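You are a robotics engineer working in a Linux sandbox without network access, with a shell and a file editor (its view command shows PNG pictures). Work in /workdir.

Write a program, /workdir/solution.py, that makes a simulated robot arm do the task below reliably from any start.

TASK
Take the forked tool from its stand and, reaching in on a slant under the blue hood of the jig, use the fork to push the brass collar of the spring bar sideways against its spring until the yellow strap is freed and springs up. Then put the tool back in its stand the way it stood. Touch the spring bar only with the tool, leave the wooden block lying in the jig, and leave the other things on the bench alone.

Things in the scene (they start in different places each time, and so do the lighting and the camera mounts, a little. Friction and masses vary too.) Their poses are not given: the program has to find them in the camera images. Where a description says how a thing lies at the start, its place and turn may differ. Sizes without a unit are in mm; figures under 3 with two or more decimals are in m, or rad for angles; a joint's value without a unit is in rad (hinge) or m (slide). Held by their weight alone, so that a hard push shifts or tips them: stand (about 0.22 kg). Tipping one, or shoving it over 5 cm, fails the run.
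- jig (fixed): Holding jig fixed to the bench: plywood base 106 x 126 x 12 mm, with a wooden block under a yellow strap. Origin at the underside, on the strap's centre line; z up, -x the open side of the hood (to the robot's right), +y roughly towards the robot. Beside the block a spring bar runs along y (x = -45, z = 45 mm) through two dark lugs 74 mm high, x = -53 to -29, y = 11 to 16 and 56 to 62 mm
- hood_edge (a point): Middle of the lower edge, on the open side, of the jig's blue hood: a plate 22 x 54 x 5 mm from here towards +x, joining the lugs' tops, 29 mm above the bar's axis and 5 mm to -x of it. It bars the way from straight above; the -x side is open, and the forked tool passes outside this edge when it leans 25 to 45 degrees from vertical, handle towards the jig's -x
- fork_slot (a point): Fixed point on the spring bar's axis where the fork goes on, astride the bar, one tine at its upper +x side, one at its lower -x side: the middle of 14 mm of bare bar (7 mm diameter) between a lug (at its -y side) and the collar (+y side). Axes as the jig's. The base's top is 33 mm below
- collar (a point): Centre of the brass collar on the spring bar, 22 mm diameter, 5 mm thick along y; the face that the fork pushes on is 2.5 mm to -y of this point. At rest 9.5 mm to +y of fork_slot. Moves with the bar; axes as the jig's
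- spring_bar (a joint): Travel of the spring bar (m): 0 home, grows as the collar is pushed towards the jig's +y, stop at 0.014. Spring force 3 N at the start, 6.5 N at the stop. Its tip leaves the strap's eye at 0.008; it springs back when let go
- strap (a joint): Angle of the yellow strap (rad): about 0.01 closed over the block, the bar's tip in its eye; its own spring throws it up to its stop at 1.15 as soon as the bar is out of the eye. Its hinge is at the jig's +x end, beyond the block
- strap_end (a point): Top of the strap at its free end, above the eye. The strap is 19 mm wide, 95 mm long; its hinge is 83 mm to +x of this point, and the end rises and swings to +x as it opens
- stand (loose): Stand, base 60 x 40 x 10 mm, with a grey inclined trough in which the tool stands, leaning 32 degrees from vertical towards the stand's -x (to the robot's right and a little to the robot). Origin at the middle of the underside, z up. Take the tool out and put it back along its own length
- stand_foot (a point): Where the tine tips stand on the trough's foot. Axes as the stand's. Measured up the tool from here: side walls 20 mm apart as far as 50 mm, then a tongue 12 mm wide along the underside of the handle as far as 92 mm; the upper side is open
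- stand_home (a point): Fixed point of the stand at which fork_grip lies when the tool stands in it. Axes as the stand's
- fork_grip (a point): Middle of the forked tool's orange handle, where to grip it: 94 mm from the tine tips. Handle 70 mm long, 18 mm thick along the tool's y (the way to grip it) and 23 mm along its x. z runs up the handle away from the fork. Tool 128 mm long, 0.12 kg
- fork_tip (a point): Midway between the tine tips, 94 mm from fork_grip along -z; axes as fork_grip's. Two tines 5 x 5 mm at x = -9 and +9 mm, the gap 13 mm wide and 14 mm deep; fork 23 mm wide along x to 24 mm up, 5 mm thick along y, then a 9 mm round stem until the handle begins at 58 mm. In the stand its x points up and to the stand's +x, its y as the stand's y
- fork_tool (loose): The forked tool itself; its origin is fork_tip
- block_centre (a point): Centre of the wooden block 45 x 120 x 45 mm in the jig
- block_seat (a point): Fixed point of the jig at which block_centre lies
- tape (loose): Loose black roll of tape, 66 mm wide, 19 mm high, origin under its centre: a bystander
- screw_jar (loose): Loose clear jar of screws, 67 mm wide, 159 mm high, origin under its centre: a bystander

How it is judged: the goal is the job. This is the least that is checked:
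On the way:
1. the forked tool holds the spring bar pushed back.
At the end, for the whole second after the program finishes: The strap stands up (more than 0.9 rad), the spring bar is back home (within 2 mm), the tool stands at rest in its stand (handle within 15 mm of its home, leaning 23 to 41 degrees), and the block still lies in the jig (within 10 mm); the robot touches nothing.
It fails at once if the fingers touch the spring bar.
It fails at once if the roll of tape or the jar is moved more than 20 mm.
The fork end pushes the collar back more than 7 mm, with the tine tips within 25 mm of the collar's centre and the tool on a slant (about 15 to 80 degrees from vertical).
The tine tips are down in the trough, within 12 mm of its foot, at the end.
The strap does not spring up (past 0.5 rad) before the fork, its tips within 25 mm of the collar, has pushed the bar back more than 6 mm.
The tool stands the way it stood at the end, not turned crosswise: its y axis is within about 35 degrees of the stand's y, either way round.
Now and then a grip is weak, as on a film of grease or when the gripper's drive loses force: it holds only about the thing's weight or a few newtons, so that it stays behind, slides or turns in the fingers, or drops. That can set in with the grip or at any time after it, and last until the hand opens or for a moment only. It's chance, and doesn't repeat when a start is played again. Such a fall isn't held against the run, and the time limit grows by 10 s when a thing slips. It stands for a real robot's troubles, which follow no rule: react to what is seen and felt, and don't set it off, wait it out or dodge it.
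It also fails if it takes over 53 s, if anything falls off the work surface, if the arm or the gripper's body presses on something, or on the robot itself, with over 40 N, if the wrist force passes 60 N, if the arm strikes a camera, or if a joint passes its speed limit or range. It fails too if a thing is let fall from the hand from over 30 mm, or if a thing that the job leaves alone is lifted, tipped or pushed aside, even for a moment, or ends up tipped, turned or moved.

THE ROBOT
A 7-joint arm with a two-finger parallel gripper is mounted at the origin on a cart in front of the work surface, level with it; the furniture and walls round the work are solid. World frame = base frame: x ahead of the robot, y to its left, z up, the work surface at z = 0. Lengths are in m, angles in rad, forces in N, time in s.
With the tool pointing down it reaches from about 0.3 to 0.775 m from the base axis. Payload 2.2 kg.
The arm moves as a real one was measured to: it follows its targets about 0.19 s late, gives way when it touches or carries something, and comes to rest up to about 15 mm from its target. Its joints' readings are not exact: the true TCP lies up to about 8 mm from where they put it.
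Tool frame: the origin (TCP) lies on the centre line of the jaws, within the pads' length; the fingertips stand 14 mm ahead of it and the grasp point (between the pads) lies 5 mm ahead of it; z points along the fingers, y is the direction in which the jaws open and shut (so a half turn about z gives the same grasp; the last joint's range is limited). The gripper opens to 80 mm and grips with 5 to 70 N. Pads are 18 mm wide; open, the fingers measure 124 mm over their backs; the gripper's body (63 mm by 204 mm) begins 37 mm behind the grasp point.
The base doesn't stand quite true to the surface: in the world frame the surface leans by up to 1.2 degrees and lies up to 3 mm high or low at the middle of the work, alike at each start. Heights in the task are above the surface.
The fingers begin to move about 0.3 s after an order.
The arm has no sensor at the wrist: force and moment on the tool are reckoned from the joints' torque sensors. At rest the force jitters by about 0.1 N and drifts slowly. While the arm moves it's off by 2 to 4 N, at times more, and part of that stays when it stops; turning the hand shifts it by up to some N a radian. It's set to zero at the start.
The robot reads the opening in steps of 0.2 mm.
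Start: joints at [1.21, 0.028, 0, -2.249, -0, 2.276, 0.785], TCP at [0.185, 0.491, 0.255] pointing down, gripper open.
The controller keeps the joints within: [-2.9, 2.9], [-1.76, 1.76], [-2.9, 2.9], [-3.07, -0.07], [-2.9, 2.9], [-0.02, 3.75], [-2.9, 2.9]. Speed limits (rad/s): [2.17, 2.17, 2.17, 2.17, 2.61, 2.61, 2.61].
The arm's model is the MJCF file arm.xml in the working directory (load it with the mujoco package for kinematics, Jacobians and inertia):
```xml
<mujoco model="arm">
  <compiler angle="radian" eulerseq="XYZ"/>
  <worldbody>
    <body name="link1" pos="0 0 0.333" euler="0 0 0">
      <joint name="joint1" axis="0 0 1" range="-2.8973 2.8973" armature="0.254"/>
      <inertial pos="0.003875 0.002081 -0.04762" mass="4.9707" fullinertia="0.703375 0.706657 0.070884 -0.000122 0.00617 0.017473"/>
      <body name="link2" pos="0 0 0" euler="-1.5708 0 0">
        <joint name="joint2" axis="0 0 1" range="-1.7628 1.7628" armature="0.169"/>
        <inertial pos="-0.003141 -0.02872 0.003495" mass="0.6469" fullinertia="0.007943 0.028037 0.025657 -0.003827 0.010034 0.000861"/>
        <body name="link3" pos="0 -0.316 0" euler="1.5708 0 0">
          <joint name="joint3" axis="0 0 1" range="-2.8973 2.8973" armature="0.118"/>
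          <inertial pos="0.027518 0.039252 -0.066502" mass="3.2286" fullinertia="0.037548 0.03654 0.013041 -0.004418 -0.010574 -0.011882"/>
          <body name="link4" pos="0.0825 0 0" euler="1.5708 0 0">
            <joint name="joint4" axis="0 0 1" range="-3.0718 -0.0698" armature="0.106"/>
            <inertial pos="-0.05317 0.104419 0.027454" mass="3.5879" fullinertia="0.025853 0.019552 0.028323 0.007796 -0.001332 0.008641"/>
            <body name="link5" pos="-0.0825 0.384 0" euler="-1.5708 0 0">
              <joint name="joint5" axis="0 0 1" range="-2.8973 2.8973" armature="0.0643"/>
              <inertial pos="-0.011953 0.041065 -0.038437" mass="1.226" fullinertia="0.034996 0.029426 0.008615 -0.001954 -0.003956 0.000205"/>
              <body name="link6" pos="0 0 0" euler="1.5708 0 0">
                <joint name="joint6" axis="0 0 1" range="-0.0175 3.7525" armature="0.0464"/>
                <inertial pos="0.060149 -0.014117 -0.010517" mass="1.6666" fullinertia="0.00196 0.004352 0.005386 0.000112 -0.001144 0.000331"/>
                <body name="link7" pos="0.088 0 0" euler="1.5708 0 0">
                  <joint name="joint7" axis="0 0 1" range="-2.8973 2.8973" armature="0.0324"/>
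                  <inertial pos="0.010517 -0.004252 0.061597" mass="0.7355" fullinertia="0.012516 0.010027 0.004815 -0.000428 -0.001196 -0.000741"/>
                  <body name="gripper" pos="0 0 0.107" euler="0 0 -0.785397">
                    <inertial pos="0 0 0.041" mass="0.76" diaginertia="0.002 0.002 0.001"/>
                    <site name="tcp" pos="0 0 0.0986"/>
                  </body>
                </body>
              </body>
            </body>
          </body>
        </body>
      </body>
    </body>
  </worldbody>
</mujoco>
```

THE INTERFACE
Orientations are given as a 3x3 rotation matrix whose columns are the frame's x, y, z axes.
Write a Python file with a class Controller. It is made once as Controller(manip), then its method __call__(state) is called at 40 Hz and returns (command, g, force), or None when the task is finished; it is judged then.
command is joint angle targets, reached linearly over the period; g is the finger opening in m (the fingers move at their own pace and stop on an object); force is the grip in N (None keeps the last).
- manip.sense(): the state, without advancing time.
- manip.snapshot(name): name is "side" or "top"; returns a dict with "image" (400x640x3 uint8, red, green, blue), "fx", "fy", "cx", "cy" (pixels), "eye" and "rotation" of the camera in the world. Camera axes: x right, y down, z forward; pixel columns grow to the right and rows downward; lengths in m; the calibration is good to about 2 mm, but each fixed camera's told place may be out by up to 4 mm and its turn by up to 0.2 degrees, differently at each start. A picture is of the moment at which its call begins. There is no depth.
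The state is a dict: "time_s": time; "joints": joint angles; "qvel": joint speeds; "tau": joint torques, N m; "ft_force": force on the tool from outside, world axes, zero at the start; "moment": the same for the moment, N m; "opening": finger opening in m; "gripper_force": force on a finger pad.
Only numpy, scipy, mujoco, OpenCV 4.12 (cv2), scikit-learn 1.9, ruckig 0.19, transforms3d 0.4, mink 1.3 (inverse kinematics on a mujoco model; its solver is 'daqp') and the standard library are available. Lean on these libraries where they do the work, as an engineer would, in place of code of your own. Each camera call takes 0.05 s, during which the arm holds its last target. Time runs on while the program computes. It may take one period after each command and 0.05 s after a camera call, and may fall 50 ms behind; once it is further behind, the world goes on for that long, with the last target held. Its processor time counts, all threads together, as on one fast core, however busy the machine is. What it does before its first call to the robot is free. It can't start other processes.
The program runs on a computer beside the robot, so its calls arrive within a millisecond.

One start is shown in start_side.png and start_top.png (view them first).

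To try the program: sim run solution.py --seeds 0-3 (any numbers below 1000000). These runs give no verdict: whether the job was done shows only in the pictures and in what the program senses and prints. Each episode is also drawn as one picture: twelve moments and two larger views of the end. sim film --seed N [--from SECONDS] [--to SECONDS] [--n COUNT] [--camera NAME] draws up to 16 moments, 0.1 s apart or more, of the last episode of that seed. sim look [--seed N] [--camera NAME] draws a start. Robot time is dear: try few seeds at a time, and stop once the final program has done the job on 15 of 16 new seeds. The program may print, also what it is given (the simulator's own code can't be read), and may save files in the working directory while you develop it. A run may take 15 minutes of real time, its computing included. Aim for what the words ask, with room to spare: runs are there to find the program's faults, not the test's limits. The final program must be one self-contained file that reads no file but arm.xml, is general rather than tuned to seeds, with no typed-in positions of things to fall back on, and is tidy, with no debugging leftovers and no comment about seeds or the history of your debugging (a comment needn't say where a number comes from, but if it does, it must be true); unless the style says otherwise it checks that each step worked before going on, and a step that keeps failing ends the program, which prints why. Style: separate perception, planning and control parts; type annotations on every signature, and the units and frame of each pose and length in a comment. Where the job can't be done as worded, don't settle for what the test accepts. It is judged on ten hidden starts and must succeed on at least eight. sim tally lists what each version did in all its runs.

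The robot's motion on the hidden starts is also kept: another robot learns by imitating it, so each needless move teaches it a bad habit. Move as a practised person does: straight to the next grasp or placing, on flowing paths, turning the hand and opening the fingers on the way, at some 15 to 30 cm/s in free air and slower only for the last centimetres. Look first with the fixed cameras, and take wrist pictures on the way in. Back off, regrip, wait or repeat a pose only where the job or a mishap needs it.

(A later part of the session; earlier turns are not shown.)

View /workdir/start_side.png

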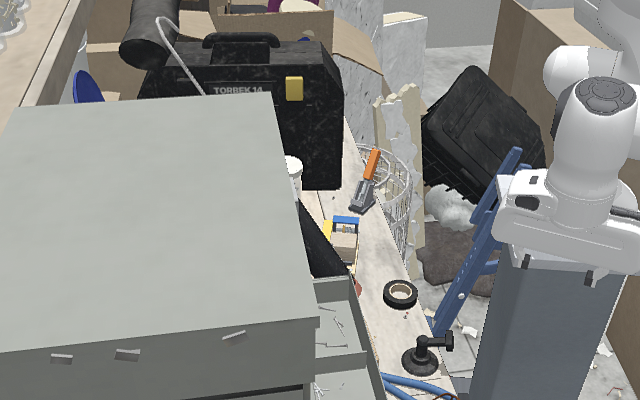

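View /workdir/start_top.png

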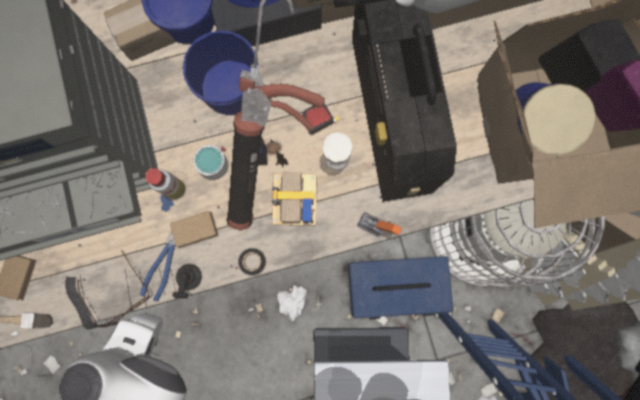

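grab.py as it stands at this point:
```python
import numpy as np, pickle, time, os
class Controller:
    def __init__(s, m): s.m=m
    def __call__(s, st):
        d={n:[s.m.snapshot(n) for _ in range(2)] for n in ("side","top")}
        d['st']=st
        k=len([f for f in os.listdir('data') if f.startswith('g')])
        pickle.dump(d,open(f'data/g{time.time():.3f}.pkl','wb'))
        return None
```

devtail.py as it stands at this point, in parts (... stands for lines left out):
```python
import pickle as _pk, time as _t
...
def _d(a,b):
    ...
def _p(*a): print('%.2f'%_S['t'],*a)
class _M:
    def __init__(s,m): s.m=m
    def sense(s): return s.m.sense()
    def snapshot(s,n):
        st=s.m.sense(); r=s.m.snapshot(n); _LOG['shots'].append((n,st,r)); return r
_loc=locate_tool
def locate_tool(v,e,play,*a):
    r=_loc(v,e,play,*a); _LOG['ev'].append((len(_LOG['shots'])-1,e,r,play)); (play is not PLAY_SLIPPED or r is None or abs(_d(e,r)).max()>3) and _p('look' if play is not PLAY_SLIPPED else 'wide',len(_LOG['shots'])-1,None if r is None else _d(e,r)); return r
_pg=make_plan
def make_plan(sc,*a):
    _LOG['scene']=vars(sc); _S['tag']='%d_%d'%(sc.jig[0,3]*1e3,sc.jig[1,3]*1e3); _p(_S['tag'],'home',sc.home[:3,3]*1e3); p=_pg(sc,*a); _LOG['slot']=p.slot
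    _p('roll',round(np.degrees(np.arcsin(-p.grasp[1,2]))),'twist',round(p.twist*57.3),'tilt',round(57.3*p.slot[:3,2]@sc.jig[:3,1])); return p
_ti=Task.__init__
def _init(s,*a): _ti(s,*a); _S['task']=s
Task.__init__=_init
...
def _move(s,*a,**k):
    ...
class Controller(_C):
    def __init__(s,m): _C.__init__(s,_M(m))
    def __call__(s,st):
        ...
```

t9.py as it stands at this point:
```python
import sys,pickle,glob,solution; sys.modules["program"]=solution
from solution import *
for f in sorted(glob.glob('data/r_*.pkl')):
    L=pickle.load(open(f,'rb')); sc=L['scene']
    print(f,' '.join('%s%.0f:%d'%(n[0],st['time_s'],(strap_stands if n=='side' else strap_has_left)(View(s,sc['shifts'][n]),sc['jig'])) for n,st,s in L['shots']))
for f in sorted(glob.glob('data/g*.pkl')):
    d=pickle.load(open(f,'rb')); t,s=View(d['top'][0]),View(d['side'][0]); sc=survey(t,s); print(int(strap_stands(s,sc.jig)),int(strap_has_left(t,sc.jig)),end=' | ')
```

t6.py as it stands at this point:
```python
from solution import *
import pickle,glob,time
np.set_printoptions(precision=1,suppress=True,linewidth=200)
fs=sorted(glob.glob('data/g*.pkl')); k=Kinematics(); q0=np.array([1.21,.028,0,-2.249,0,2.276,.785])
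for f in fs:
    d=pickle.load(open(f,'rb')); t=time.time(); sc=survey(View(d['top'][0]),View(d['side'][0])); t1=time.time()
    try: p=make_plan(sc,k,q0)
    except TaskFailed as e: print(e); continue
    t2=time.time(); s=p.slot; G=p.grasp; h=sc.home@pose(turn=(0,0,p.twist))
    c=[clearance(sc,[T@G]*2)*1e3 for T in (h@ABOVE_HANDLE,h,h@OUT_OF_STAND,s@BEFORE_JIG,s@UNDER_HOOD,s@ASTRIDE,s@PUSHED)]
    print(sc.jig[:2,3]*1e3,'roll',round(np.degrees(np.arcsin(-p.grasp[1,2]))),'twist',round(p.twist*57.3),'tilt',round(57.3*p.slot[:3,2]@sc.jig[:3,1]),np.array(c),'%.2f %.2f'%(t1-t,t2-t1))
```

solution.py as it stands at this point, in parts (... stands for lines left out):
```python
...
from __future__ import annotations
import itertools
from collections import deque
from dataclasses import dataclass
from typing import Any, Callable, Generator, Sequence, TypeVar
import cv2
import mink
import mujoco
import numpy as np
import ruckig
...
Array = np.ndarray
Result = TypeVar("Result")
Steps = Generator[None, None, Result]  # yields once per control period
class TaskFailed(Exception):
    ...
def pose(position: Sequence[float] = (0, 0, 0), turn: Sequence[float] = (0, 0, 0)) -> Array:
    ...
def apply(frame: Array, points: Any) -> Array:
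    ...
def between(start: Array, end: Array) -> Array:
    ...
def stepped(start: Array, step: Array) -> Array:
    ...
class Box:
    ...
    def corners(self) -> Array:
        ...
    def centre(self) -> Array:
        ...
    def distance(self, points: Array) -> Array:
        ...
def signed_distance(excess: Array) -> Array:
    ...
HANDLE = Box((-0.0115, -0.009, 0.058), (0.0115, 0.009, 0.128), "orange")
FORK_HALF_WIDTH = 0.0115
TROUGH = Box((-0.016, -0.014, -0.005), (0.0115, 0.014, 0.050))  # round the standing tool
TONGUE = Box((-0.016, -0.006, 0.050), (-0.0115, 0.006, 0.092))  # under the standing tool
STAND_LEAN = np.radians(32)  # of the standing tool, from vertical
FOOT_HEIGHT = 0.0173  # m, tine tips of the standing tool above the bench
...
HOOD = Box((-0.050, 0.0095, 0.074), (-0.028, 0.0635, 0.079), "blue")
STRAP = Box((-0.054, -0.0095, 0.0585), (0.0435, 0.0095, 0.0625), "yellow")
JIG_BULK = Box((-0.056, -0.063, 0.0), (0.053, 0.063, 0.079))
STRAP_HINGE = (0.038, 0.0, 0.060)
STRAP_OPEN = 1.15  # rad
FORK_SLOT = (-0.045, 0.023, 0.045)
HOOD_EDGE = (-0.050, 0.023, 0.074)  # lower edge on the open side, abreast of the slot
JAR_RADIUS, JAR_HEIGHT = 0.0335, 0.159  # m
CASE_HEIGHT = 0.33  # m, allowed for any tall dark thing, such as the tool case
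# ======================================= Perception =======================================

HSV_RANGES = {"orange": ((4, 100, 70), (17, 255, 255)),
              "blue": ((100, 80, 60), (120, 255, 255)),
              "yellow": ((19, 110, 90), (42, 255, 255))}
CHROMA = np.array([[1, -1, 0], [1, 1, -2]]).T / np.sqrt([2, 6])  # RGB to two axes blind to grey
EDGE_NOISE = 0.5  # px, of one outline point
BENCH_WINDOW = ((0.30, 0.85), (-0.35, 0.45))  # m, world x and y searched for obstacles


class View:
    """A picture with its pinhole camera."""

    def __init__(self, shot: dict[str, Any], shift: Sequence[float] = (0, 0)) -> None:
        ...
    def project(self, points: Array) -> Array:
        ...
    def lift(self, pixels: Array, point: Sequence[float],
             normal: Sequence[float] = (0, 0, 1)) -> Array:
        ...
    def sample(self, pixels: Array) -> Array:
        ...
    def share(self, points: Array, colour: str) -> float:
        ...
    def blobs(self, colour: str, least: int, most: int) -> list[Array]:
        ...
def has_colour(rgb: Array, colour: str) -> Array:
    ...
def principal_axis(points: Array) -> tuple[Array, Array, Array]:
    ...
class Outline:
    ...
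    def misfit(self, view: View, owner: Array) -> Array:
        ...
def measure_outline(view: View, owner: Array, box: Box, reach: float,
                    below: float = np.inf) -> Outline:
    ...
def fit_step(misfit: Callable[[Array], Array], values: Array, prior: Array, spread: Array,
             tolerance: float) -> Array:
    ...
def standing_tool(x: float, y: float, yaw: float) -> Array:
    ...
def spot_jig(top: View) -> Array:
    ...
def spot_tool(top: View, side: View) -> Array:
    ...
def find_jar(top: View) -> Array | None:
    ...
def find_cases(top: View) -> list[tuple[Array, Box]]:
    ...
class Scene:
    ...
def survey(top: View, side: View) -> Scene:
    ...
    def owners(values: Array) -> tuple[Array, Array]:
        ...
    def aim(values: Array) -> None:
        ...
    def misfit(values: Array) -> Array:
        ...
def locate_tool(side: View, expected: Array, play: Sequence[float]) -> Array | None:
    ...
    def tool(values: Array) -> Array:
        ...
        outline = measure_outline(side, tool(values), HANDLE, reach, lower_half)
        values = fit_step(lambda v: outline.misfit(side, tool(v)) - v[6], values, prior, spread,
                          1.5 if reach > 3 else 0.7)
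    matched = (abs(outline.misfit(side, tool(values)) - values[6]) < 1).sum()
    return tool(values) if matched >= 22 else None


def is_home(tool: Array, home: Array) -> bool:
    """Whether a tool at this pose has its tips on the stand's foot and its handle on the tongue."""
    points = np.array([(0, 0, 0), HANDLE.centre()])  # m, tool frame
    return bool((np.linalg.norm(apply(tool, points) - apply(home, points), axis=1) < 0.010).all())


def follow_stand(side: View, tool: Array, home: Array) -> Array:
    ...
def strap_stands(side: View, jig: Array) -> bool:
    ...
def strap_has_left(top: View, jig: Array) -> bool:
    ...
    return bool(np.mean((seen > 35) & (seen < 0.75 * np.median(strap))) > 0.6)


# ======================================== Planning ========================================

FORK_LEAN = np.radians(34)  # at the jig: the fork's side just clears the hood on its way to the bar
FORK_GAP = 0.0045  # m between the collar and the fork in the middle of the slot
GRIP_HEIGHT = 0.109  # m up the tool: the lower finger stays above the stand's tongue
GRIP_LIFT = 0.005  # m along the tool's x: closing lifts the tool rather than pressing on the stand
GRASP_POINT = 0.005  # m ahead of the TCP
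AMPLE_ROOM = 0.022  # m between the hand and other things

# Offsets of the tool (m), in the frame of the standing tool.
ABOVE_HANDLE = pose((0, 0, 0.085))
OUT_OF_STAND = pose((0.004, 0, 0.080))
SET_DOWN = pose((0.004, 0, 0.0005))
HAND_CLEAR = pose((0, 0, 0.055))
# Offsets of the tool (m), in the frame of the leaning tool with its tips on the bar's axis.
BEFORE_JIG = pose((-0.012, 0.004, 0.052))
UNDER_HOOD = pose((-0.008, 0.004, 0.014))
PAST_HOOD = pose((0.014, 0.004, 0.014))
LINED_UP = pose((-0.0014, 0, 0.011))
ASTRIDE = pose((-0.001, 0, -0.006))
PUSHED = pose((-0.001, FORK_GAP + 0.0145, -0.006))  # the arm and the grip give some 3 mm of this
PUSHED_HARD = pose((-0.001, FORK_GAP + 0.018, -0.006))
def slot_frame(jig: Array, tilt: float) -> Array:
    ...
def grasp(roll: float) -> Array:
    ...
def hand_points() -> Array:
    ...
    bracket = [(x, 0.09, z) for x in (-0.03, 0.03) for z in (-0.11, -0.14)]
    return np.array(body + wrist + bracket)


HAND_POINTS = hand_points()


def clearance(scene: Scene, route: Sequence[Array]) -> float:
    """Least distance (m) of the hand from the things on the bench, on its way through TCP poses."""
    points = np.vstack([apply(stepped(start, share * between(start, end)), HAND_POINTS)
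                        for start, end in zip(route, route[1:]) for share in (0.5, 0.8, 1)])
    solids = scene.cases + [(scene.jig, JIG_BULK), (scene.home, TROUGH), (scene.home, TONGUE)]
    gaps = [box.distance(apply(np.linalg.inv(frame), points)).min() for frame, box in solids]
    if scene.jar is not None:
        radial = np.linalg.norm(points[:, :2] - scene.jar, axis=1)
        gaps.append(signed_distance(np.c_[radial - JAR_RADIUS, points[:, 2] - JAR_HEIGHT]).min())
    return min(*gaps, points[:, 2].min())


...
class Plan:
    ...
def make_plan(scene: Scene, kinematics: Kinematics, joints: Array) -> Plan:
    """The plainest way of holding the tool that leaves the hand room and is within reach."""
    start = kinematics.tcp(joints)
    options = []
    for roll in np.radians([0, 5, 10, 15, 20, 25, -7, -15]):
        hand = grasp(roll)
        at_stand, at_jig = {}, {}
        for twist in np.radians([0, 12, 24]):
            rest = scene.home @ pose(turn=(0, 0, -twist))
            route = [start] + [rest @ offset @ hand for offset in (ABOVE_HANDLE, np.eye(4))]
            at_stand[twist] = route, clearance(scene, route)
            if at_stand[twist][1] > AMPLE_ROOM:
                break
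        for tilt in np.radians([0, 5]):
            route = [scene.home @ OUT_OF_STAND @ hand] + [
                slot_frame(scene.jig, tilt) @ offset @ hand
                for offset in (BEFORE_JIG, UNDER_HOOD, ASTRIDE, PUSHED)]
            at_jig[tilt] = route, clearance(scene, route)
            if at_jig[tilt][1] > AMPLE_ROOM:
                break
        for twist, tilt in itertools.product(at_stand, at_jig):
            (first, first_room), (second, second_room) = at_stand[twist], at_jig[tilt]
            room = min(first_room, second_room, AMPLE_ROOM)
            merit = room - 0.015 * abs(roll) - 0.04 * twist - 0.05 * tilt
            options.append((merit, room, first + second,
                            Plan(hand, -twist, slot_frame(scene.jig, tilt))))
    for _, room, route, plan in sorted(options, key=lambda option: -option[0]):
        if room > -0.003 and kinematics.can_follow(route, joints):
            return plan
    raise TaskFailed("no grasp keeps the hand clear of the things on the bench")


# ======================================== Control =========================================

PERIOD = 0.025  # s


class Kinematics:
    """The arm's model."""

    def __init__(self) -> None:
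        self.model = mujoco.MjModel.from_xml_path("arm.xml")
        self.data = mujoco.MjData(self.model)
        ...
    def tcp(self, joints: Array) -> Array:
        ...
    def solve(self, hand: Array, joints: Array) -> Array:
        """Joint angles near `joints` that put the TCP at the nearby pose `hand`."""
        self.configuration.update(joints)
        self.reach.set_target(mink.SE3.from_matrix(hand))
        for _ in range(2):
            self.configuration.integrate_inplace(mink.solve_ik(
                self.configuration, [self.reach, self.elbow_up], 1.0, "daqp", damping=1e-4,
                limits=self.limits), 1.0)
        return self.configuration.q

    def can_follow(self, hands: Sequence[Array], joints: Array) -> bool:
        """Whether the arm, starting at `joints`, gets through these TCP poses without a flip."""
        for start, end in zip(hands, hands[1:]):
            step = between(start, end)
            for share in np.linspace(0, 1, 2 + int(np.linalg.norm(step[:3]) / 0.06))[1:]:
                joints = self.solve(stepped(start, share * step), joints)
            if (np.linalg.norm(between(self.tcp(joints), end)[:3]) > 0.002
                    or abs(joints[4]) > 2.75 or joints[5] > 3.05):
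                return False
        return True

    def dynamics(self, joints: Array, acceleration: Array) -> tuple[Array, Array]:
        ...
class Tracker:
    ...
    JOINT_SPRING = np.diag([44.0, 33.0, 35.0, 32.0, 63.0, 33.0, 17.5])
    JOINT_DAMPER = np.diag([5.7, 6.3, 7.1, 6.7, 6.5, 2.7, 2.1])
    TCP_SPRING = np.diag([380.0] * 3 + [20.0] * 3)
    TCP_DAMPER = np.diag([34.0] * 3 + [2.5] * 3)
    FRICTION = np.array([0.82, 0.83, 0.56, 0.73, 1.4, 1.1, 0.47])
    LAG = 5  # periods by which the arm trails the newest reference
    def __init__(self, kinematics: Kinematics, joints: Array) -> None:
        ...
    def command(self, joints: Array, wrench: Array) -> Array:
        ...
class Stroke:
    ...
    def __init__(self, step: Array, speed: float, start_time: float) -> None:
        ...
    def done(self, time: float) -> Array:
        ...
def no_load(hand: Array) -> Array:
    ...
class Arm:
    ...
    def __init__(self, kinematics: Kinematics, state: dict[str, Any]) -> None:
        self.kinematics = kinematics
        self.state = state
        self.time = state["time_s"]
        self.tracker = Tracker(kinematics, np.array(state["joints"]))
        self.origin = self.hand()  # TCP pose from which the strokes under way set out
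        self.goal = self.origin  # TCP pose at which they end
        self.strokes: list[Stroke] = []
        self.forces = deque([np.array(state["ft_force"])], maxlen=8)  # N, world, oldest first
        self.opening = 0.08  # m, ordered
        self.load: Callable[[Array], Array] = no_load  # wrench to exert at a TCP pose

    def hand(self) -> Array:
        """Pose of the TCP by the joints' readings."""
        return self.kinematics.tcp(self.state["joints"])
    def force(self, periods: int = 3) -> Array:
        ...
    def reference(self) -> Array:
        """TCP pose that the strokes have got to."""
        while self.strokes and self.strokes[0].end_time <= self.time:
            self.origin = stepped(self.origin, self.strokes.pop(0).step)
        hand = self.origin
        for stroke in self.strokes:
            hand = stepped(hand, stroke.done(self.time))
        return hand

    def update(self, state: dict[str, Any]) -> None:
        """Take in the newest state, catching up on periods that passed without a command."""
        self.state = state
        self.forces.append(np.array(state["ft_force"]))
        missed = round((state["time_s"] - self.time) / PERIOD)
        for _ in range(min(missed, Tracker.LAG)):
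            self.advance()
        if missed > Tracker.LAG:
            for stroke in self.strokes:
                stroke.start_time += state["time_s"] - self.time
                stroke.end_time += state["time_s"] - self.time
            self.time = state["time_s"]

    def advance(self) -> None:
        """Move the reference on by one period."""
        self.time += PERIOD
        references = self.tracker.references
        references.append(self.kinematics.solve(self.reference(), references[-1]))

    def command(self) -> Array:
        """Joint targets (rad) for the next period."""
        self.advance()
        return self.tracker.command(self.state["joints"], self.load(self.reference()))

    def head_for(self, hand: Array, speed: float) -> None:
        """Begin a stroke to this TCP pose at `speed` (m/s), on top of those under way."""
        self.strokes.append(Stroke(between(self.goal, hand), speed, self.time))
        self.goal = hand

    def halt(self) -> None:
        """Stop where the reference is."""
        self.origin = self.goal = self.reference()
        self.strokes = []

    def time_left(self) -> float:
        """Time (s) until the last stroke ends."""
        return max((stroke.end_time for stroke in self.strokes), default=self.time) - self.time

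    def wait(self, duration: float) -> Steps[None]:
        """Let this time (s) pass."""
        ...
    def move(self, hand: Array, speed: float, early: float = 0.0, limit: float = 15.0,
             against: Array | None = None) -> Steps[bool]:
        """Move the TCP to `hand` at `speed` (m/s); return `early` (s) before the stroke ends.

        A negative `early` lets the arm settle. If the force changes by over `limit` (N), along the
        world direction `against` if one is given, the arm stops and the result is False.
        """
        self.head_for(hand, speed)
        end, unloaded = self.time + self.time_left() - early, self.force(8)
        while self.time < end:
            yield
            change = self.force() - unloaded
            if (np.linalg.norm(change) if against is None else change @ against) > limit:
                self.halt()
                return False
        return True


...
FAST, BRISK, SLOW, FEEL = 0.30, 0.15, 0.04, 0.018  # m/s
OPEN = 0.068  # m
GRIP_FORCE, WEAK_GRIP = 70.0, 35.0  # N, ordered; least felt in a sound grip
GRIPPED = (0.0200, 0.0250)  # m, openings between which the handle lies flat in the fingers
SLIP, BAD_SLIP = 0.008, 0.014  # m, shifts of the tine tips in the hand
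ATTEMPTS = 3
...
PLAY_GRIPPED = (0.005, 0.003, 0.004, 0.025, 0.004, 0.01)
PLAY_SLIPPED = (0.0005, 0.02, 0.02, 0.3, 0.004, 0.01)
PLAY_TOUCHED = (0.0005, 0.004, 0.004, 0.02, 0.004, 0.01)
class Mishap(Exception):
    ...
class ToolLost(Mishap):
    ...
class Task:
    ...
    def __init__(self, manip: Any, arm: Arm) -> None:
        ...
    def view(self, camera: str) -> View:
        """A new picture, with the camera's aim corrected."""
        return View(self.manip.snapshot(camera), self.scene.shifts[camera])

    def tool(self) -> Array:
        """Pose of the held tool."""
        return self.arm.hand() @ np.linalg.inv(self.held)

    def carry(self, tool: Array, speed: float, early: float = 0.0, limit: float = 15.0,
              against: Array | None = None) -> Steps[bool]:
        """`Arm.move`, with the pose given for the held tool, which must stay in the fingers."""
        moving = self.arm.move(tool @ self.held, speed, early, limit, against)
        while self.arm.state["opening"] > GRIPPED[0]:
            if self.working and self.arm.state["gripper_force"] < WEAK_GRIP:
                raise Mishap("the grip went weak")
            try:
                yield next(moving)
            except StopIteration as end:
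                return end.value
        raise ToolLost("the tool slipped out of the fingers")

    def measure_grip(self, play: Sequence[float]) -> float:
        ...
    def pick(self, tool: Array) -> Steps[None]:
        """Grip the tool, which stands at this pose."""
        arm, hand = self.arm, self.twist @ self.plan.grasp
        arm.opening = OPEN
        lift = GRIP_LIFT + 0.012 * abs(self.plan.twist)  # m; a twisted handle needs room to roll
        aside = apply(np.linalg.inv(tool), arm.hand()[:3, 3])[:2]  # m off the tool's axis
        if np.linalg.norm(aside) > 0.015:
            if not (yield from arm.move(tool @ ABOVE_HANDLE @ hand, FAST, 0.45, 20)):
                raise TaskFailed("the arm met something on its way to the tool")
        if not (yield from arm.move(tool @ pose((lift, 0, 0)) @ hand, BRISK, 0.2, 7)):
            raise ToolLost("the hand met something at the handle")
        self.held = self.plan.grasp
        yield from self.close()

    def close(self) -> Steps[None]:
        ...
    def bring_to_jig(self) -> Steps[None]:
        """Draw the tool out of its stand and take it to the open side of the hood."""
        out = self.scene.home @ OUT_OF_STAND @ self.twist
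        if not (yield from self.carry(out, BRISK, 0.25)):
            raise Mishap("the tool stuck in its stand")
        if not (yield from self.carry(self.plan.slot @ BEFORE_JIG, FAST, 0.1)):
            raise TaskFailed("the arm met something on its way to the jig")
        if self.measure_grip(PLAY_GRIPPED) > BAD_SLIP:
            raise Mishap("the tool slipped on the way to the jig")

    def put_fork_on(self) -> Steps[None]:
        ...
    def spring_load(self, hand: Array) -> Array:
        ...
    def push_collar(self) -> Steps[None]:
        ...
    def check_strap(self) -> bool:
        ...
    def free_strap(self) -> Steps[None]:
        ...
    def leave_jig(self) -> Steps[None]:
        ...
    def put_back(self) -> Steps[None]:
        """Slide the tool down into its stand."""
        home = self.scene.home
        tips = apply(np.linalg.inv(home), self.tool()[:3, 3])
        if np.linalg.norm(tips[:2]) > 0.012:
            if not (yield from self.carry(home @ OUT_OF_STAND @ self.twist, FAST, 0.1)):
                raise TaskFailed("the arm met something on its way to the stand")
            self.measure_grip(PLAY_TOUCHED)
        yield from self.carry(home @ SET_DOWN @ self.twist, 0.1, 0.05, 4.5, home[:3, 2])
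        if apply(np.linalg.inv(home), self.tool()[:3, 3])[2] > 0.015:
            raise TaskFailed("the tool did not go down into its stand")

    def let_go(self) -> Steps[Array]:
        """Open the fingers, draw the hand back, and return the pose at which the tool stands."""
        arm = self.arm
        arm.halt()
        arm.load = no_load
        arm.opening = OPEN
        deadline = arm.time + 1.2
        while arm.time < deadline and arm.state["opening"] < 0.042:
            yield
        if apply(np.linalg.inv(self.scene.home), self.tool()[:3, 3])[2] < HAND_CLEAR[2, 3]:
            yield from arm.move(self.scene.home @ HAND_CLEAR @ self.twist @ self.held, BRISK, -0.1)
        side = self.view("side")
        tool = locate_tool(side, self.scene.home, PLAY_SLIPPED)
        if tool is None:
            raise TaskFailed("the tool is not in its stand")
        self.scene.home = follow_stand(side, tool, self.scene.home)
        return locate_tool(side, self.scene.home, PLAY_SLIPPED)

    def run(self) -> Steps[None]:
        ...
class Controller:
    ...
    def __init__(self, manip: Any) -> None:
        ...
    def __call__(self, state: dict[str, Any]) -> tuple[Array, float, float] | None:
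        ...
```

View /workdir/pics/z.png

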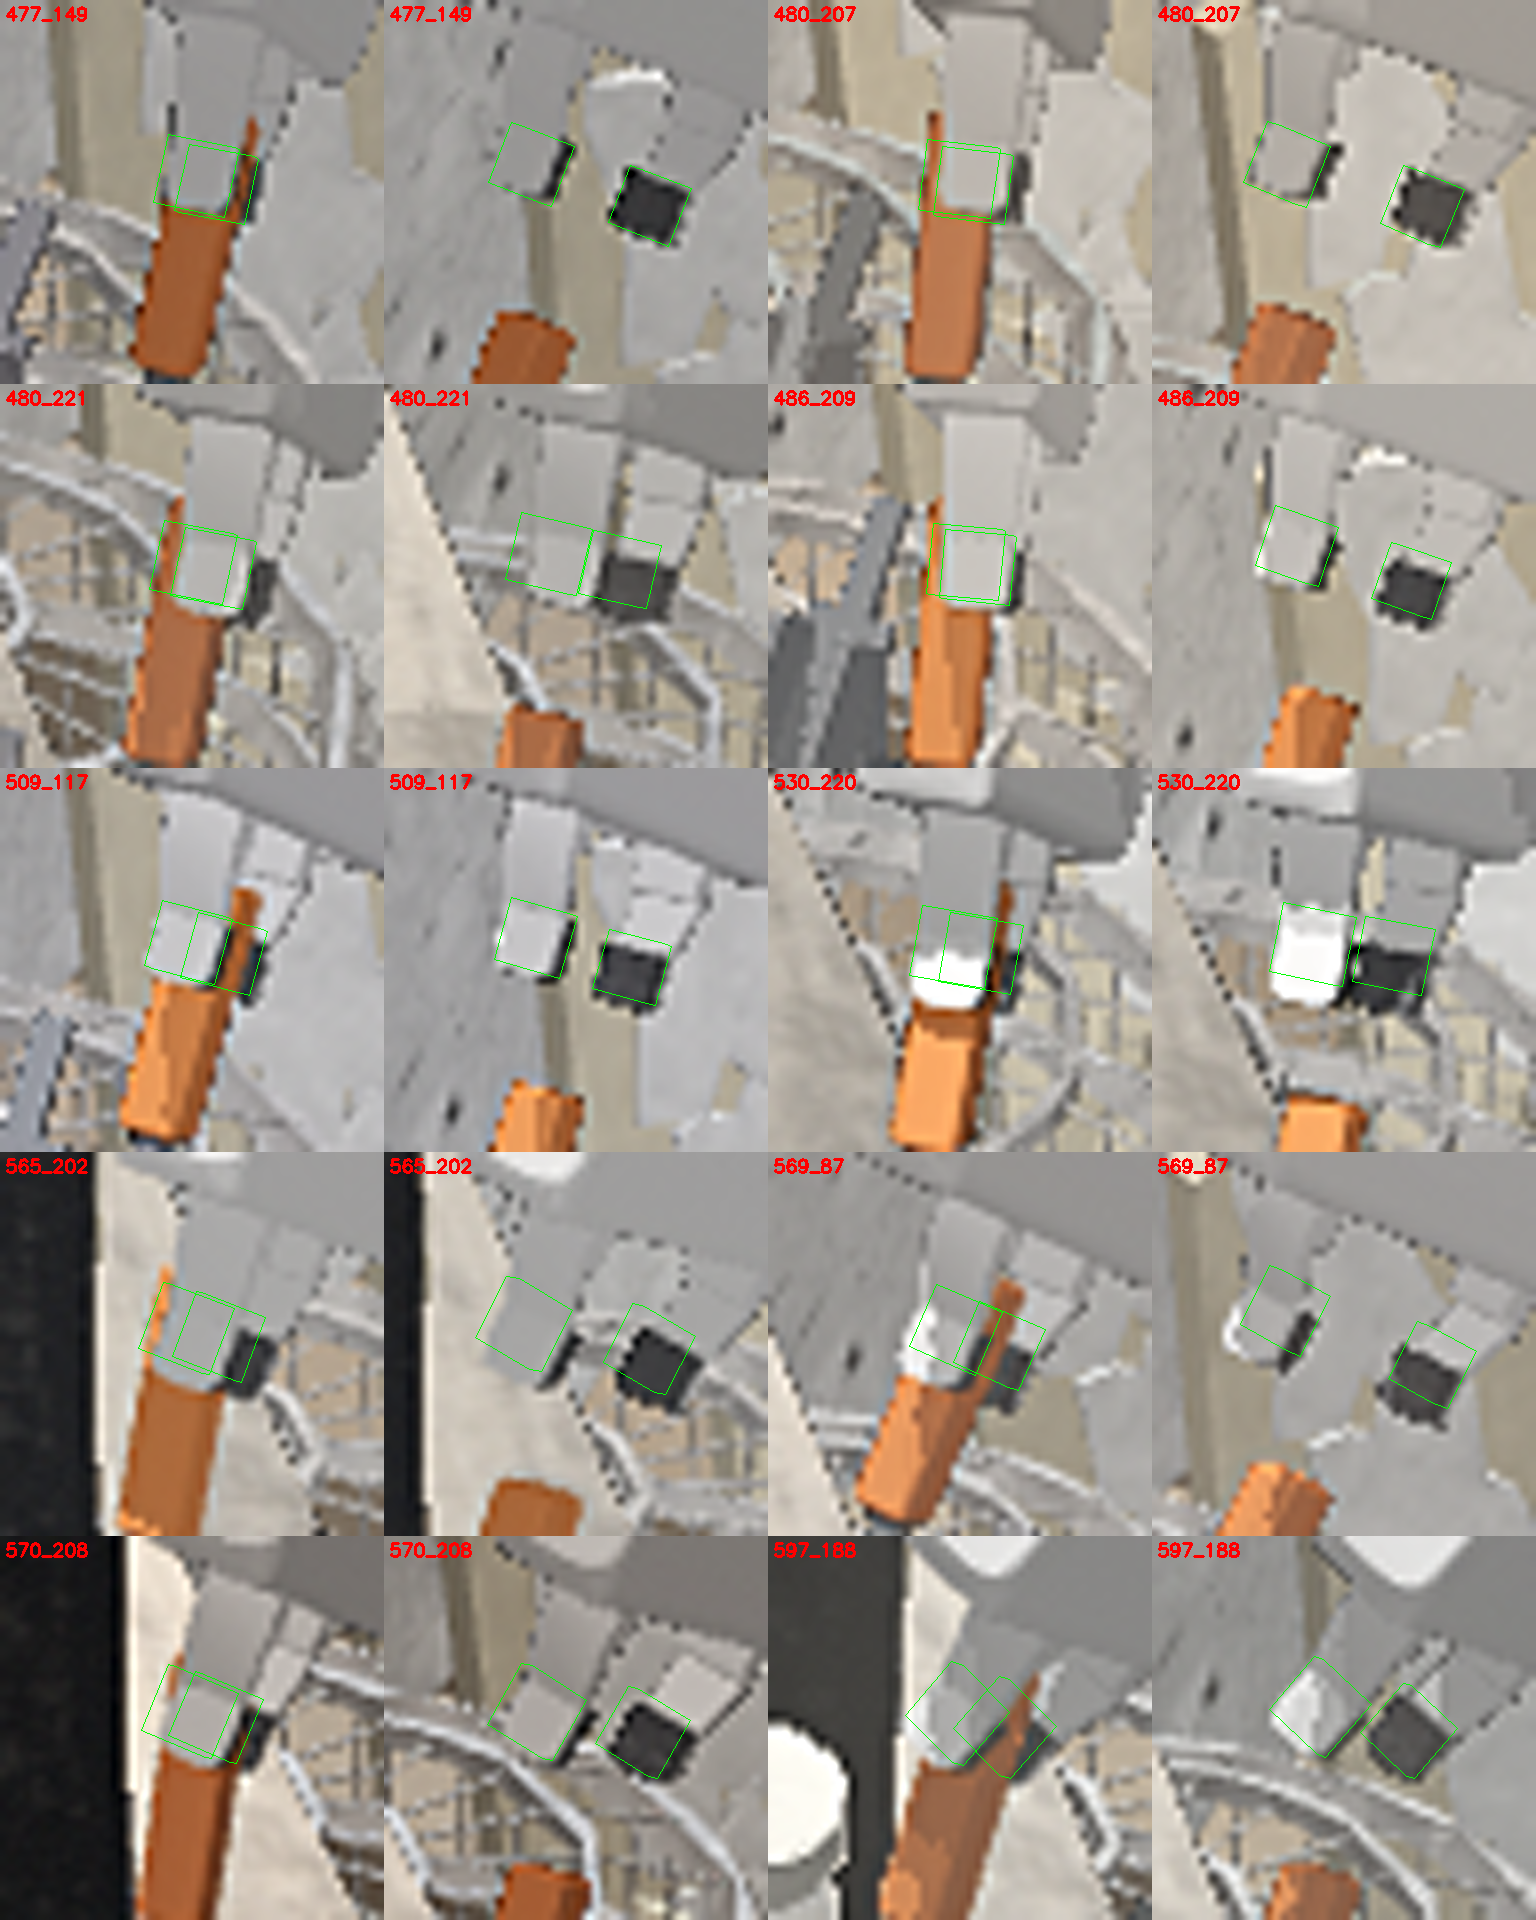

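```bash
cd /workdir; python - <<'E'
s=open('solution.py').read()
def rep(a,b):
    global s
    assert s.count(a)==1,(a,s.count(a)); s=s.replace(a,b)
def section(a,b,new):
    global s
    i=s.index(a); j=s.index(b,i); s=s[:i]+new+s[j:]
rep('def is_home','''def locate_hand(side: View, hand: Array, opening: float) -> Array:
    """How far (m, world) the open hand is from the TCP pose `hand`, by its far finger's dark pad.

    Only the part across the jaws shows from the side. It is zero if the pad can't be made out.
    """
    x, z = np.mgrid[-0.014:0.0141:0.002, -0.008:0.0181:0.002].reshape(2, -1)  # m, TCP frame
    on_pad = (abs(x) < 0.0085) & (z > -0.003) & (z < 0.013)
    around = (abs(x) > 0.0105) | (z < -0.005) | (z > 0.015)
    points = apply(hand, np.c_[x, np.full_like(x, opening / 2), z])
    near_finger = side.project(apply(hand, Box((-0.011, -opening / 2 - 0.008, -0.03),
                                               (0.011, -opening / 2, 0.015)).corners()))
    hidden = cv2.convexHull(near_finger.astype(np.float32))
    shown = np.array([cv2.pointPolygonTest(hidden, pixel, False) < 0 for pixel in side.project(points)])
    if (on_pad & shown).sum() < 0.3 * on_pad.sum():
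        return np.zeros(3)
    shifts = np.mgrid[-0.012:0.0121:0.001, 0:1, -0.012:0.0121:0.001].reshape(3, -1).T @ hand[:3, :3].T
    light = side.sample(side.project(points + shifts[:, None])).max(-1).clip(60, 130)
    contrast = light[:, around & shown].mean(1) - light[:, on_pad & shown].mean(1)
    if contrast.max() < 35:
        return np.zeros(3)
    return shifts[contrast > contrast.max() - 3].mean(0)


def is_home''')
rep('''def clearance(''','''def swing_point(start: Array, end: Array) -> Array:
    """TCP pose halfway between two others, moved out so that the way curves round the base."""
    middle = stepped(start, between(start, end) / 2)
    radius = min(np.linalg.norm(start[:2, 3]), np.linalg.norm(end[:2, 3]))  # m from the base's axis
    middle[:2, 3] *= max(1.0, radius / np.linalg.norm(middle[:2, 3]))
    return middle


def clearance(''')
rep('''            route = [start] + [rest @ offset @ hand for offset in (ABOVE_HANDLE, np.eye(4))]
''','''            above = rest @ ABOVE_HANDLE @ hand
            route = [start, swing_point(start, above), above, rest @ hand]
''')
rep('room - 0.015 * abs(roll) - 0.04 * twist - 0.05 * tilt','room - 0.01 * abs(roll) - 0.04 * (roll ** 2 + twist + tilt)')
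rep('''        self.time = state["time_s"]
        self.tracker''','''        self.time = state["time_s"]
        self.clock = 0.0  # s; the strokes' time, which runs at `pace`
        self.pace = 1.0
        self.tracker''')
rep('self.strokes[0].end_time <= self.time','self.strokes[0].end_time <= self.clock')
rep('stroke.done(self.time)','stroke.done(self.clock)')
section('        if missed > Tracker.LAG:','    def command(self) -> Array','''        self.time = state["time_s"]

    def advance(self) -> None:
        """Move the reference on by one period, slowing the clock if a joint gets too fast."""
        self.time += PERIOD
        self.clock += self.pace * PERIOD
        references = self.tracker.references
        references.append(self.kinematics.solve(self.reference(), references[-1]))
        haste = (abs(references[-1] - references[-2]) / (PERIOD * JOINT_SPEEDS)).max()
        self.pace = max(0.1, min(self.pace / max(haste, 0.1), self.pace + 0.03, 1.0))

''')
rep('PERIOD = 0.025  # s\n','PERIOD = 0.025  # s\nJOINT_SPEEDS = 0.55 * np.array([2.17] * 4 + [2.61] * 3)  # rad/s allowed to the reference\n')
rep('speed, self.time))','speed, self.clock))')
section('    def time_left','    def wait','')
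rep('''        end, unloaded = self.time + self.time_left() - early, self.force(8)
        while self.time < end:''','''        end = max(stroke.end_time for stroke in self.strokes) - early
        unloaded = self.force(8)
        while self.clock < end:''')
section('        aside = apply(','    def close','''        above, grip = tool @ ABOVE_HANDLE @ hand, tool @ pose((lift, 0, 0)) @ hand
        aside = np.linalg.norm(apply(np.linalg.inv(tool), arm.hand()[:3, 3])[:2])  # m off its axis
        for goal, needed, early in ((swing_point(arm.goal, above), aside > 0.25, 0.59),
                                    (above, aside > 0.025, 0.45)):
            if needed and not (yield from arm.move(goal, FAST, early, 20)):
                raise TaskFailed("the arm met something on its way to the tool")
        if not (yield from arm.move(grip, BRISK, 0.55, 7)):
            raise ToolLost("the hand met something at the handle")
        state = self.manip.sense()
        error = locate_hand(self.view("side"), arm.kinematics.tcp(state["joints"]), state["opening"])
        if not (yield from arm.move(pose(-error) @ grip, SLOW, 0.25, 7)):
            raise ToolLost("the hand met something at the handle")
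        self.held = np.linalg.inv(tool @ self.twist) @ pose(-error) @ tool @ hand
        yield from self.close()

''')
rep('GRIP_HEIGHT = 0.109','GRIP_HEIGHT = 0.107')
open('solution.py','w').write(s)
d=open('devtail.py').read()
d=d.replace("_pg=make_plan","_lh=locate_hand\ndef locate_hand(v,h,o):\n    r=_lh(v,h,o); _p('hand',h[:3,:3].T@r*1e3); return r\n_pg=make_plan")
open('devtail.py','w').write(d)
E
cat > t10.py <<'E'
import sys,pickle,glob,solution,time; sys.modules["program"]=solution
from solution import *
np.set_printoptions(precision=1,suppress=True,linewidth=200)
k=Kinematics()
for f in sorted(glob.glob('data/r_*.pkl')):
    L=pickle.load(open(f,'rb')); sc=L['scene']; o=[]
    for n,st,s in L['shots'][2:]:
        if n=='side' and st['opening']>.06: H=k.tcp(st['joints']); t=time.time(); o.append(H[:3,:3].T@locate_hand(View(s,sc['shifts'][n]),H,st['opening'])*1e3)
    print(f,*o,round(time.time()-t,3))
E
python t10.py; python t6.py
cat > t11.py <<'E'
from solution import *
import pickle,glob,solution
np.set_printoptions(precision=1,suppress=True,linewidth=200)
d=pickle.load(open(sorted(glob.glob('data/g*.pkl'))[11],'rb')); sc=survey(View(d['top'][0]),View(d['side'][0])); k=Kinematics(); q0=np.array([1.21,.028,0,-2.249,0,2.276,.785])
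for r in (10,15,20,25,30):
  for tw in (12,24):
    G=grasp(np.radians(r)); h=sc.home@pose(turn=(0,0,-np.radians(tw))); c=[]
    for sl in (slice(0,135),slice(135,165),slice(165,None)):
        solution.HAND_POINTS=hand_points()[sl]; c+=[clearance(sc,[T@G]*2)*1e3 for T in (h@ABOVE_HANDLE,h)]
    s=slot_frame(sc.jig,0); R=[k.tcp(q0),swing_point(k.tcp(q0),h@ABOVE_HANDLE@G)]+[T@G for T in (h@ABOVE_HANDLE,h,s@BEFORE_JIG,s@PUSHED)]
    q=q0;Q=[]
    for a,b in zip(R,R[1:]):
        for u in np.linspace(0,1,30): q=k.solve(stepped(a,u*between(a,b)),q)
        Q.append(q)
    print(r,tw,np.array(c),Q[2],Q[4],k.can_follow(R,q0))
E
python t11.py
```

```text
data/r_477_149.pkl [-2.   0.   0.5] [-1.   0.   0.5] [-1.3  0.   0.4] [-1.  -0.   0.5] 0.024
data/r_480_207.pkl [-5.   0.  -0.7] [-5.   0.  -0.7] [-4.9  0.  -0.9] [-4.9  0.  -0.9] 0.024
data/r_480_221.pkl [-6.3  0.   4.8] [-6.7 -0.   4.7] 0.022
data/r_486_209.pkl [-3.3  0.   4. ] [-3.2  0.   3.8] [-3.2  0.   3.6] [-3.5  0.   3.5] 0.019
data/r_509_117.pkl [-1.2  0.   3.4] [-1.2 -0.   3.4] 0.02
data/r_530_220.pkl [-1.2  0.   6.8] [-1.7 -0.   6.6] 0.018
data/r_565_202.pkl [-6.5 -0.   4. ] [-6.7 -0.   3.9] 0.019
data/r_569_87.pkl [-2.3  0.   6.9] [-2.3  0.   6.9] 0.025
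data/r_570_208.pkl [-5.  -0.   1.5] [-5.  -0.   1.5] 0.021
data/r_597_188.pkl [-2.5  0.   2. ] [-2.5  0.   2. ] 0.022
[565.3 202.7] roll 10 twist 0 tilt 0 [34.  31.4 33.  29.5 33.1 33.7 39.2] 0.30 0.13
[486.1 209.8] roll 0 twist 0 tilt 0 [59.7 29.1 55.7 53.3 53.1 50.  68.7] 0.34 0.11
[477.2 149.6] roll 0 twist 0 tilt 0 [55.1 24.2 51.  72.1 60.4 61.3 77.5] 0.36 0.10
[530.1 220.1] roll 0 twist 0 tilt 0 [56.9 44.3 56.6 49.5 49.6 33.2 32.9] 0.36 0.12
[570.8 208.3] roll 0 twist 0 tilt 5 [77.6 52.  76.5 18.4 19.2 16.3 18.9] 0.33 0.10
[480.8 221.1] roll 0 twist 0 tilt 0 [40.9 33.7 40.  79.8 54.8 37.6 52.9] 0.35 0.13
[509.3 117.2] roll 0 twist 0 tilt 0 [53.8 27.1 50.3 75.8 58.7 52.9 70.8] 0.36 0.11
[597.5 188.3] roll 15 twist 0 tilt 5 [68.4 52.4 67.5 56.8 24.3 14.7 17.3] 0.36 0.13
[480.7 207.5] roll 0 twist 0 tilt 0 [66.3 31.8 61.8 64.  58.2 53.5 64.5] 0.34 0.09
[569.4  87.1] roll 0 twist 0 tilt 5 [69.8 33.4 65.  34.3 26.4 16.5 16.5] 0.33 0.12
[546.2 215.1] roll 5 twist 0 tilt 0 [25.6 24.3 25.9 20.6 24.4 23.8 38.9] 0.32 0.13
no grasp keeps the hand clear of the things on the bench
[521.6 163. ] roll 10 twist 0 tilt 0 [31.2 20.5 28.6 74.7 57.  39.3 54.3] 0.34 0.13
[492.8 200.3] roll 0 twist 0 tilt 0 [45.5 39.7 45.2 89.4 60.4 41.5 54.6] 0.33 0.10
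[527.5 226.1] roll 15 twist 0 tilt 0 [21.5 19.4 21.4 55.4 59.4 44.4 55.8] 0.30 0.12
[574.7 199.1] roll 0 twist 0 tilt 0 [59.1 44.8 57.3 43.6 40.4 20.4 20.6] 0.32 0.13
10 12 [-16.9 -10.1 -13.4 -17.1  59.5  36.3] [ 0.1  0.4  0.  -2.3  1.3  2.8  0.3] [ 0.4  0.   0.  -2.7  1.9  2.8 -0.3] True
10 24 [-20.6  -2.5 -15.2 -20.3  74.   50.8] [ 0.1  0.4  0.  -2.3  1.3  2.8  0.6] [ 0.4  0.   0.  -2.7  1.9  2.8 -0.3] True
15 12 [-13.3  -6.4  -4.3 -10.9  67.7  44.4] [ 0.2  0.4  0.  -2.3  1.5  2.9  0.1] [ 0.4  0.   0.  -2.6  2.2  2.9 -0.5] True
15 24 [-14.7   2.3  -7.6 -12.7  80.7  57.5] [ 0.2  0.4  0.  -2.3  1.4  2.9  0.5] [ 0.4  0.   0.  -2.6  2.2  2.9 -0.5] True
20 12 [-10.3  -4.8   4.7  -4.1  75.6  52.3] [ 0.2  0.4  0.  -2.2  1.8  2.9 -0.1] [ 0.4  0.   0.  -2.6  2.5  2.9 -0.8] True
20 24 [-12.2   5.6  -0.3  -4.5  87.2  64. ] [ 0.2  0.4  0.  -2.3  1.5  3.   0.4] [ 0.4  0.   0.  -2.6  2.5  2.9 -0.8] True
25 12 [-8.5 -1.8 13.3  3.7 83.2 60. ] [ 0.2  0.4 -0.  -2.2  2.1  3.  -0.3] [ 0.3  0.   0.  -2.6  2.7  2.9 -1.1] True
25 24 [-10.    9.2   6.8   4.2  93.4  70.2] [ 0.2  0.4 -0.  -2.2  1.8  3.1  0.1] [ 0.3  0.   0.  -2.6  2.7  2.9 -1.1] False
30 12 [-6.6  1.5 21.6 15.2 90.4 67.2] [ 0.2  0.4 -0.  -2.1  2.5  3.  -0.8] [ 0.4  0.  -0.  -2.6  2.8  2.8 -1.2] False
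30 24 [-7.6 11.8 13.5 15.3 99.2 76. ] [ 0.2  0.4 -0.  -2.1  2.3  3.2 -0.4] [ 0.4  0.  -0.  -2.6  2.8  2.8 -1.2] False
```

```bash
cd /workdir; python - <<'E'
s=open('solution.py').read()
def rep(a,b):
    global s
    assert s.count(a)==1,(a,s.count(a)); s=s.replace(a,b)
rep('''    Only the part across the jaws shows from the side. It is zero if the pad can't be made out.
    """
''','''    Only the part across the jaws shows from the side. If the pad can't be made out, the result
    is the arm's usual sag.
    """
    usual = hand[:3, :3] @ USUAL_SAG
''')
s=s.replace("        return np.zeros(3)\n","        return usual\n")
rep("BENCH_WINDOW = ((","USUAL_SAG = (-0.003, 0.0, 0.003)  # m, TCP frame: the hand against its readings, at the handle\nBENCH_WINDOW = ((")
rep("ABOVE_HANDLE = pose((0, 0, 0.085))\n","")
rep("HAND_CLEAR = pose((0, 0, 0.055))\n","")
rep("OUT_OF_STAND = pose((0.004, 0, 0.080))","OUT_OF_STAND = pose((0.005, 0, 0.075))")
rep("# Offsets of the tool (m), in the frame of the standing","# Offsets of the hand (m), in the TCP frame at the grasp.\nABOVE_HANDLE = pose((0, 0, -0.085))\nHAND_CLEAR = pose((0, 0, -0.055))\n# Offsets of the tool (m), in the frame of the standing")
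rep('''            above = rest @ ABOVE_HANDLE @ hand
            route = [start, swing_point(start, above), above, rest @ hand]
''','''            above = rest @ hand @ ABOVE_HANDLE
            route = [start, swing_point(start, above), above, rest @ hand,
                     stand_mouth(scene.home, hand, -twist) @ hand]
''')
rep('''            route = [scene.home @ OUT_OF_STAND @ hand] + [''','''            route = [stand_mouth(scene.home, hand, 0.0) @ hand] + [''')
rep('''def swing_point''','''def stand_mouth(home: Array, hand: Array, twist: float) -> Array:
    """Pose of the tool just out of its stand, drawn a little to the side to which the hand tilts.

    `hand` is the TCP in the tool frame; `twist` (rad) turns the tool about its length.
    """
    return home @ OUT_OF_STAND @ pose((0, -0.02 * hand[1, 2], 0), (0, 0, twist))


def swing_point''')
rep("above, grip = tool @ ABOVE_HANDLE @ hand,","above, grip = tool @ hand @ ABOVE_HANDLE,")
rep('''        out = self.scene.home @ OUT_OF_STAND @ self.twist
        if not (yield from self.carry(out,''','''        if not (yield from self.carry(self.mouth(),''')
rep("self.carry(home @ OUT_OF_STAND @ self.twist,","self.carry(self.mouth(),")
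rep('''    def carry(''','''    def mouth(self) -> Array:
        """Pose of the tool just out of its stand."""
        return stand_mouth(self.scene.home, self.plan.grasp, self.plan.twist)

    def carry(''')
rep('''        if apply(np.linalg.inv(self.scene.home), self.tool()[:3, 3])[2] < HAND_CLEAR[2, 3]:
            yield from arm.move(self.scene.home @ HAND_CLEAR @ self.twist @ self.held, BRISK, -0.1)
''','''        if np.linalg.norm(self.tool()[:3, 3] - self.scene.home[:3, 3]) < 0.05:
            yield from arm.move(self.scene.home @ self.twist @ self.held @ HAND_CLEAR, BRISK, -0.1)
''')
rep("np.radians([0, 12, 24])","np.radians([0, 10, 20])")
rep("aside > 0.025","aside > 0.035")
rep("abs(joints[4]) > 2.75 or joints[5] > 3.05","abs(joints[4]) > 2.78 or joints[5] > 3.1")
open('solution.py','w').write(s)
E
sed -i 's/\[T@G\]\*2)\*1e3 for T in (h@ABOVE_HANDLE,h,h@OUT_OF_STAND,/[T@G]*2)*1e3 for T in (h@G@ABOVE_HANDLE@np.linalg.inv(G),h,stand_mouth(sc.home,G,p.twist),/; s/except TaskFailed as e: print(e)/except TaskFailed as e: print(sc.jig[:2,3]*1e3,sc.home[:2,3]*1e3,e)/; s/print(sc.jig\[:2,3\]\*1e3,.roll./print(sc.jig[:2,3]*1e3,sc.home[:2,3]*1e3,sc.jar*1e3,len(sc.cases),"roll"/' t6.py
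sed -i 's/for _ in range(2)/for _ in range(1)/' grab.py; sim run grab.py --seeds 16-39 | grep -c ran;  python t6.py
```

```text
24
[565.3 202.7] [529.4 100. ] [657.5  81.1] 1 roll 10 twist 0 tilt 0 [48.3 31.4 36.3 29.5 33.1 33.7 39.2] 0.32 0.11
[486.1 209.8] [489.  -60.9] [651.6 159.4] 1 roll 0 twist 0 tilt 0 [59.7 29.1 53.3 53.3 53.1 50.  68.7] 0.25 0.09
[477.2 149.6] [493.2 -60. ] [610.1 184.1] 1 roll 0 twist 0 tilt 0 [55.1 24.2 48.6 72.1 60.4 61.3 77.5] 0.27 0.09
[530.1 220.1] [489.4 118. ] [646.  114.1] 1 roll 0 twist 0 tilt 0 [56.9 44.3 56.5 49.5 49.6 33.2 32.9] 0.29 0.10
[570.8 208.3] [473.8 101.3] [647.3  95.2] 1 roll 0 twist 0 tilt 5 [77.6 52.  76.1 18.4 19.2 16.3 18.9] 0.25 0.10
[480.8 221.1] [487.5  93.8] [597.2 164.4] 1 roll 0 twist 0 tilt 0 [40.9 33.7 39.5 79.8 54.8 37.6 52.9] 0.22 0.16
[509.3 117.2] [491.5 -55.7] [642.4 132.3] 1 roll 0 twist 0 tilt 0 [53.8 27.1 48.2 75.8 58.7 52.9 70.8] 0.26 0.07
[597.5 188.3] [480.4  70.5] [570.4  78.2] 1 roll 15 twist 0 tilt 5 [89.8 52.4 71.6 56.8 24.3 14.7 17.3] 0.25 0.12
[480.7 207.5] [480.6 -27.3] [646.3 133.3] 1 roll 0 twist 0 tilt 0 [66.3 31.8 59.1 64.  58.2 53.5 64.5] 0.26 0.09
[569.4  87.1] [485.6 -25. ] [603.2 226.3] 1 roll 0 twist 0 tilt 5 [69.8 33.4 62.2 34.3 26.4 16.5 16.5] 0.24 0.10
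[546.2 215.1] [537.4 105.3] [650.8 114. ] 1 roll 5 twist 0 tilt 0 [33.  24.3 27.4 20.6 24.4 23.8 38.9] 0.25 0.10
[483.7 216.5] [583.4 115.1] no grasp keeps the hand clear of the things on the bench
[521.6 163. ] [511.1  30.6] [635.2 103.7] 1 roll 10 twist 0 tilt 0 [44.3 20.5 31.  74.7 57.  39.3 54.3] 0.24 0.11
[492.8 200.3] [486.5  89.2] [622.5 175. ] 1 roll 0 twist 0 tilt 0 [45.5 39.7 44.4 89.4 60.4 41.5 54.6] 0.27 0.07
[527.5 226.1] [544.4 106.6] [649.9 106.8] 1 roll 15 twist 0 tilt 0 [43.5 19.4 26.2 55.4 59.4 44.4 55.8] 0.24 0.12
[574.7 199.1] [453.9 114.7] [666.5 109.6] 1 roll 0 twist 0 tilt 0 [59.1 44.8 56.3 43.6 40.4 20.4 20.6] 0.22 0.13
[485.9 184.6] [489.8 -64.6] [619.3 152.5] 1 roll 0 twist 0 tilt 0 [55.5 25.7 49.3 72.  64.5 60.4 79.2] 0.28 0.10
[482.  225.4] [488.2  87.5] [649.8 139.7] 1 roll 0 twist 0 tilt 0 [53.2 47.8 52.1 80.1 46.2 28.6 43.5] 0.26 0.07
[515.7 210.1] [486.3 -49.2] [639.1 157.4] 1 roll 0 twist 0 tilt 0 [ 58.9  30.8  53.  102.   96.4  92.2 100.5] 0.19 0.06
[487.2 209.8] [493.1  34.1] [633.1 133.2] 1 roll 0 twist 0 tilt 0 [51.7 34.9 45.7 85.2 61.6 53.4 71.7] 0.20 0.06
[482.2 166. ] [497.1  49.8] [593.4 136.6] 1 roll 0 twist 0 tilt 0 [38.  28.7 35.8 90.1 62.6 44.4 58.4] 0.19 0.07
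[602.5 113.8] [485.9  47.8] [487.  198.9] 1 roll 5 twist 0 tilt 5 [56.  39.8 48.7 31.5 27.8 22.  24. ] 0.23 0.11
[503.9 128.4] [480.2 -19.5] [623.4  99.4] 1 roll 5 twist 0 tilt 0 [75.8 34.7 64.9 77.7 41.4 21.7 35.6] 0.20 0.08
[496.6 195.8] [492.5  20.5] [624.9 175.2] 1 roll 0 twist 0 tilt 0 [42.7 24.5 36.2 80.2 57.2 50.2 68.3] 0.24 0.07
[541.8 210.6] [469.8 114.3] [580.   68.8] 1 roll 0 twist 0 tilt 0 [79.6 52.  78.4 47.6 47.4 29.5 29.3] 0.24 0.10
[477.1 135.8] [478.7 -45.5] [633.4 130.2] 1 roll 0 twist 0 tilt 0 [59.7 34.2 54.4 75.  54.3 50.7 67.8] 0.20 0.08
[492.5 189. ] [596.   98.7] no grasp keeps the hand clear of the things on the bench
[511.5  97.9] [487.5 -47.4] [606.9 205.4] 1 roll 10 twist 0 tilt 0 [76.8 33.8 62.5 63.9 42.3 22.7 35.9] 0.28 0.11
[494.2 191.3] [580.7 121. ] no grasp keeps the hand clear of the things on the bench
[546.7  95.7] [479.8 -40.9] [636.2 202.8] 1 roll 10 twist 0 tilt 5 [83.4 42.9 69.  61.6 39.6 22.6 37.6] 0.22 0.08
[523.6 166.4] [492.7  52.1] [655.9 154.7] 1 roll 5 twist 0 tilt 0 [37.6 21.7 30.3 65.5 53.3 34.  45.5] 0.22 0.08
[498.5 172.5] [498.8  26.4] [623.6 150. ] 1 roll 10 twist 0 tilt 0 [47.9 23.9 35.4 64.3 42.6 24.3 39.5] 0.23 0.11
[491.2 229.6] [483.7 -19.8] [599.5 172.4] 1 roll 0 twist 0 tilt 0 [65.6 29.  58.  63.1 61.5 58.9 70.1] 0.27 0.09
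[502.9 207.9] [488.3  87.1] [617.8 159.4] 1 roll 0 twist 0 tilt 0 [46.8 42.  44.6 53.6 46.9 26.4 30.8] 0.27 0.09
[491.1 179.4] [593.1 100. ] [635.8 189.9] 1 roll 20 twist 0 tilt 0 [30.5  4.   9.8 72.9 73.2 71.1 89.8] 0.25 0.17
[542.2 190.1] [485.  -68.2] [676.2  70.4] 1 roll 0 twist 0 tilt 0 [64.2 30.6 57.2 49.9 45.1 41.2 60.2] 0.28 0.08
[519.3 161.6] [485.5 -54.7] [656.4 199.2] 1 roll 0 twist 0 tilt 0 [64.7 36.1 58.8 41.2 32.8 23.4 41.6] 0.27 0.07
[504.5 111.8] [482.1 -56.5] [647.1 157.2] 1 roll 0 twist 0 tilt 0 [65.9 33.6 59.1 72.  44.4 36.2 53.8] 0.25 0.09
[497.4 171.1] [488.9 -22.1] [626.3 150.5] 1 roll 0 twist 0 tilt 0 [62.2 25.7 54.6 55.2 28.4 32.6 34.3] 0.22 0.08
[568.7 168.7] [487.4  55.2] no grasp keeps the hand clear of the things on the bench
```

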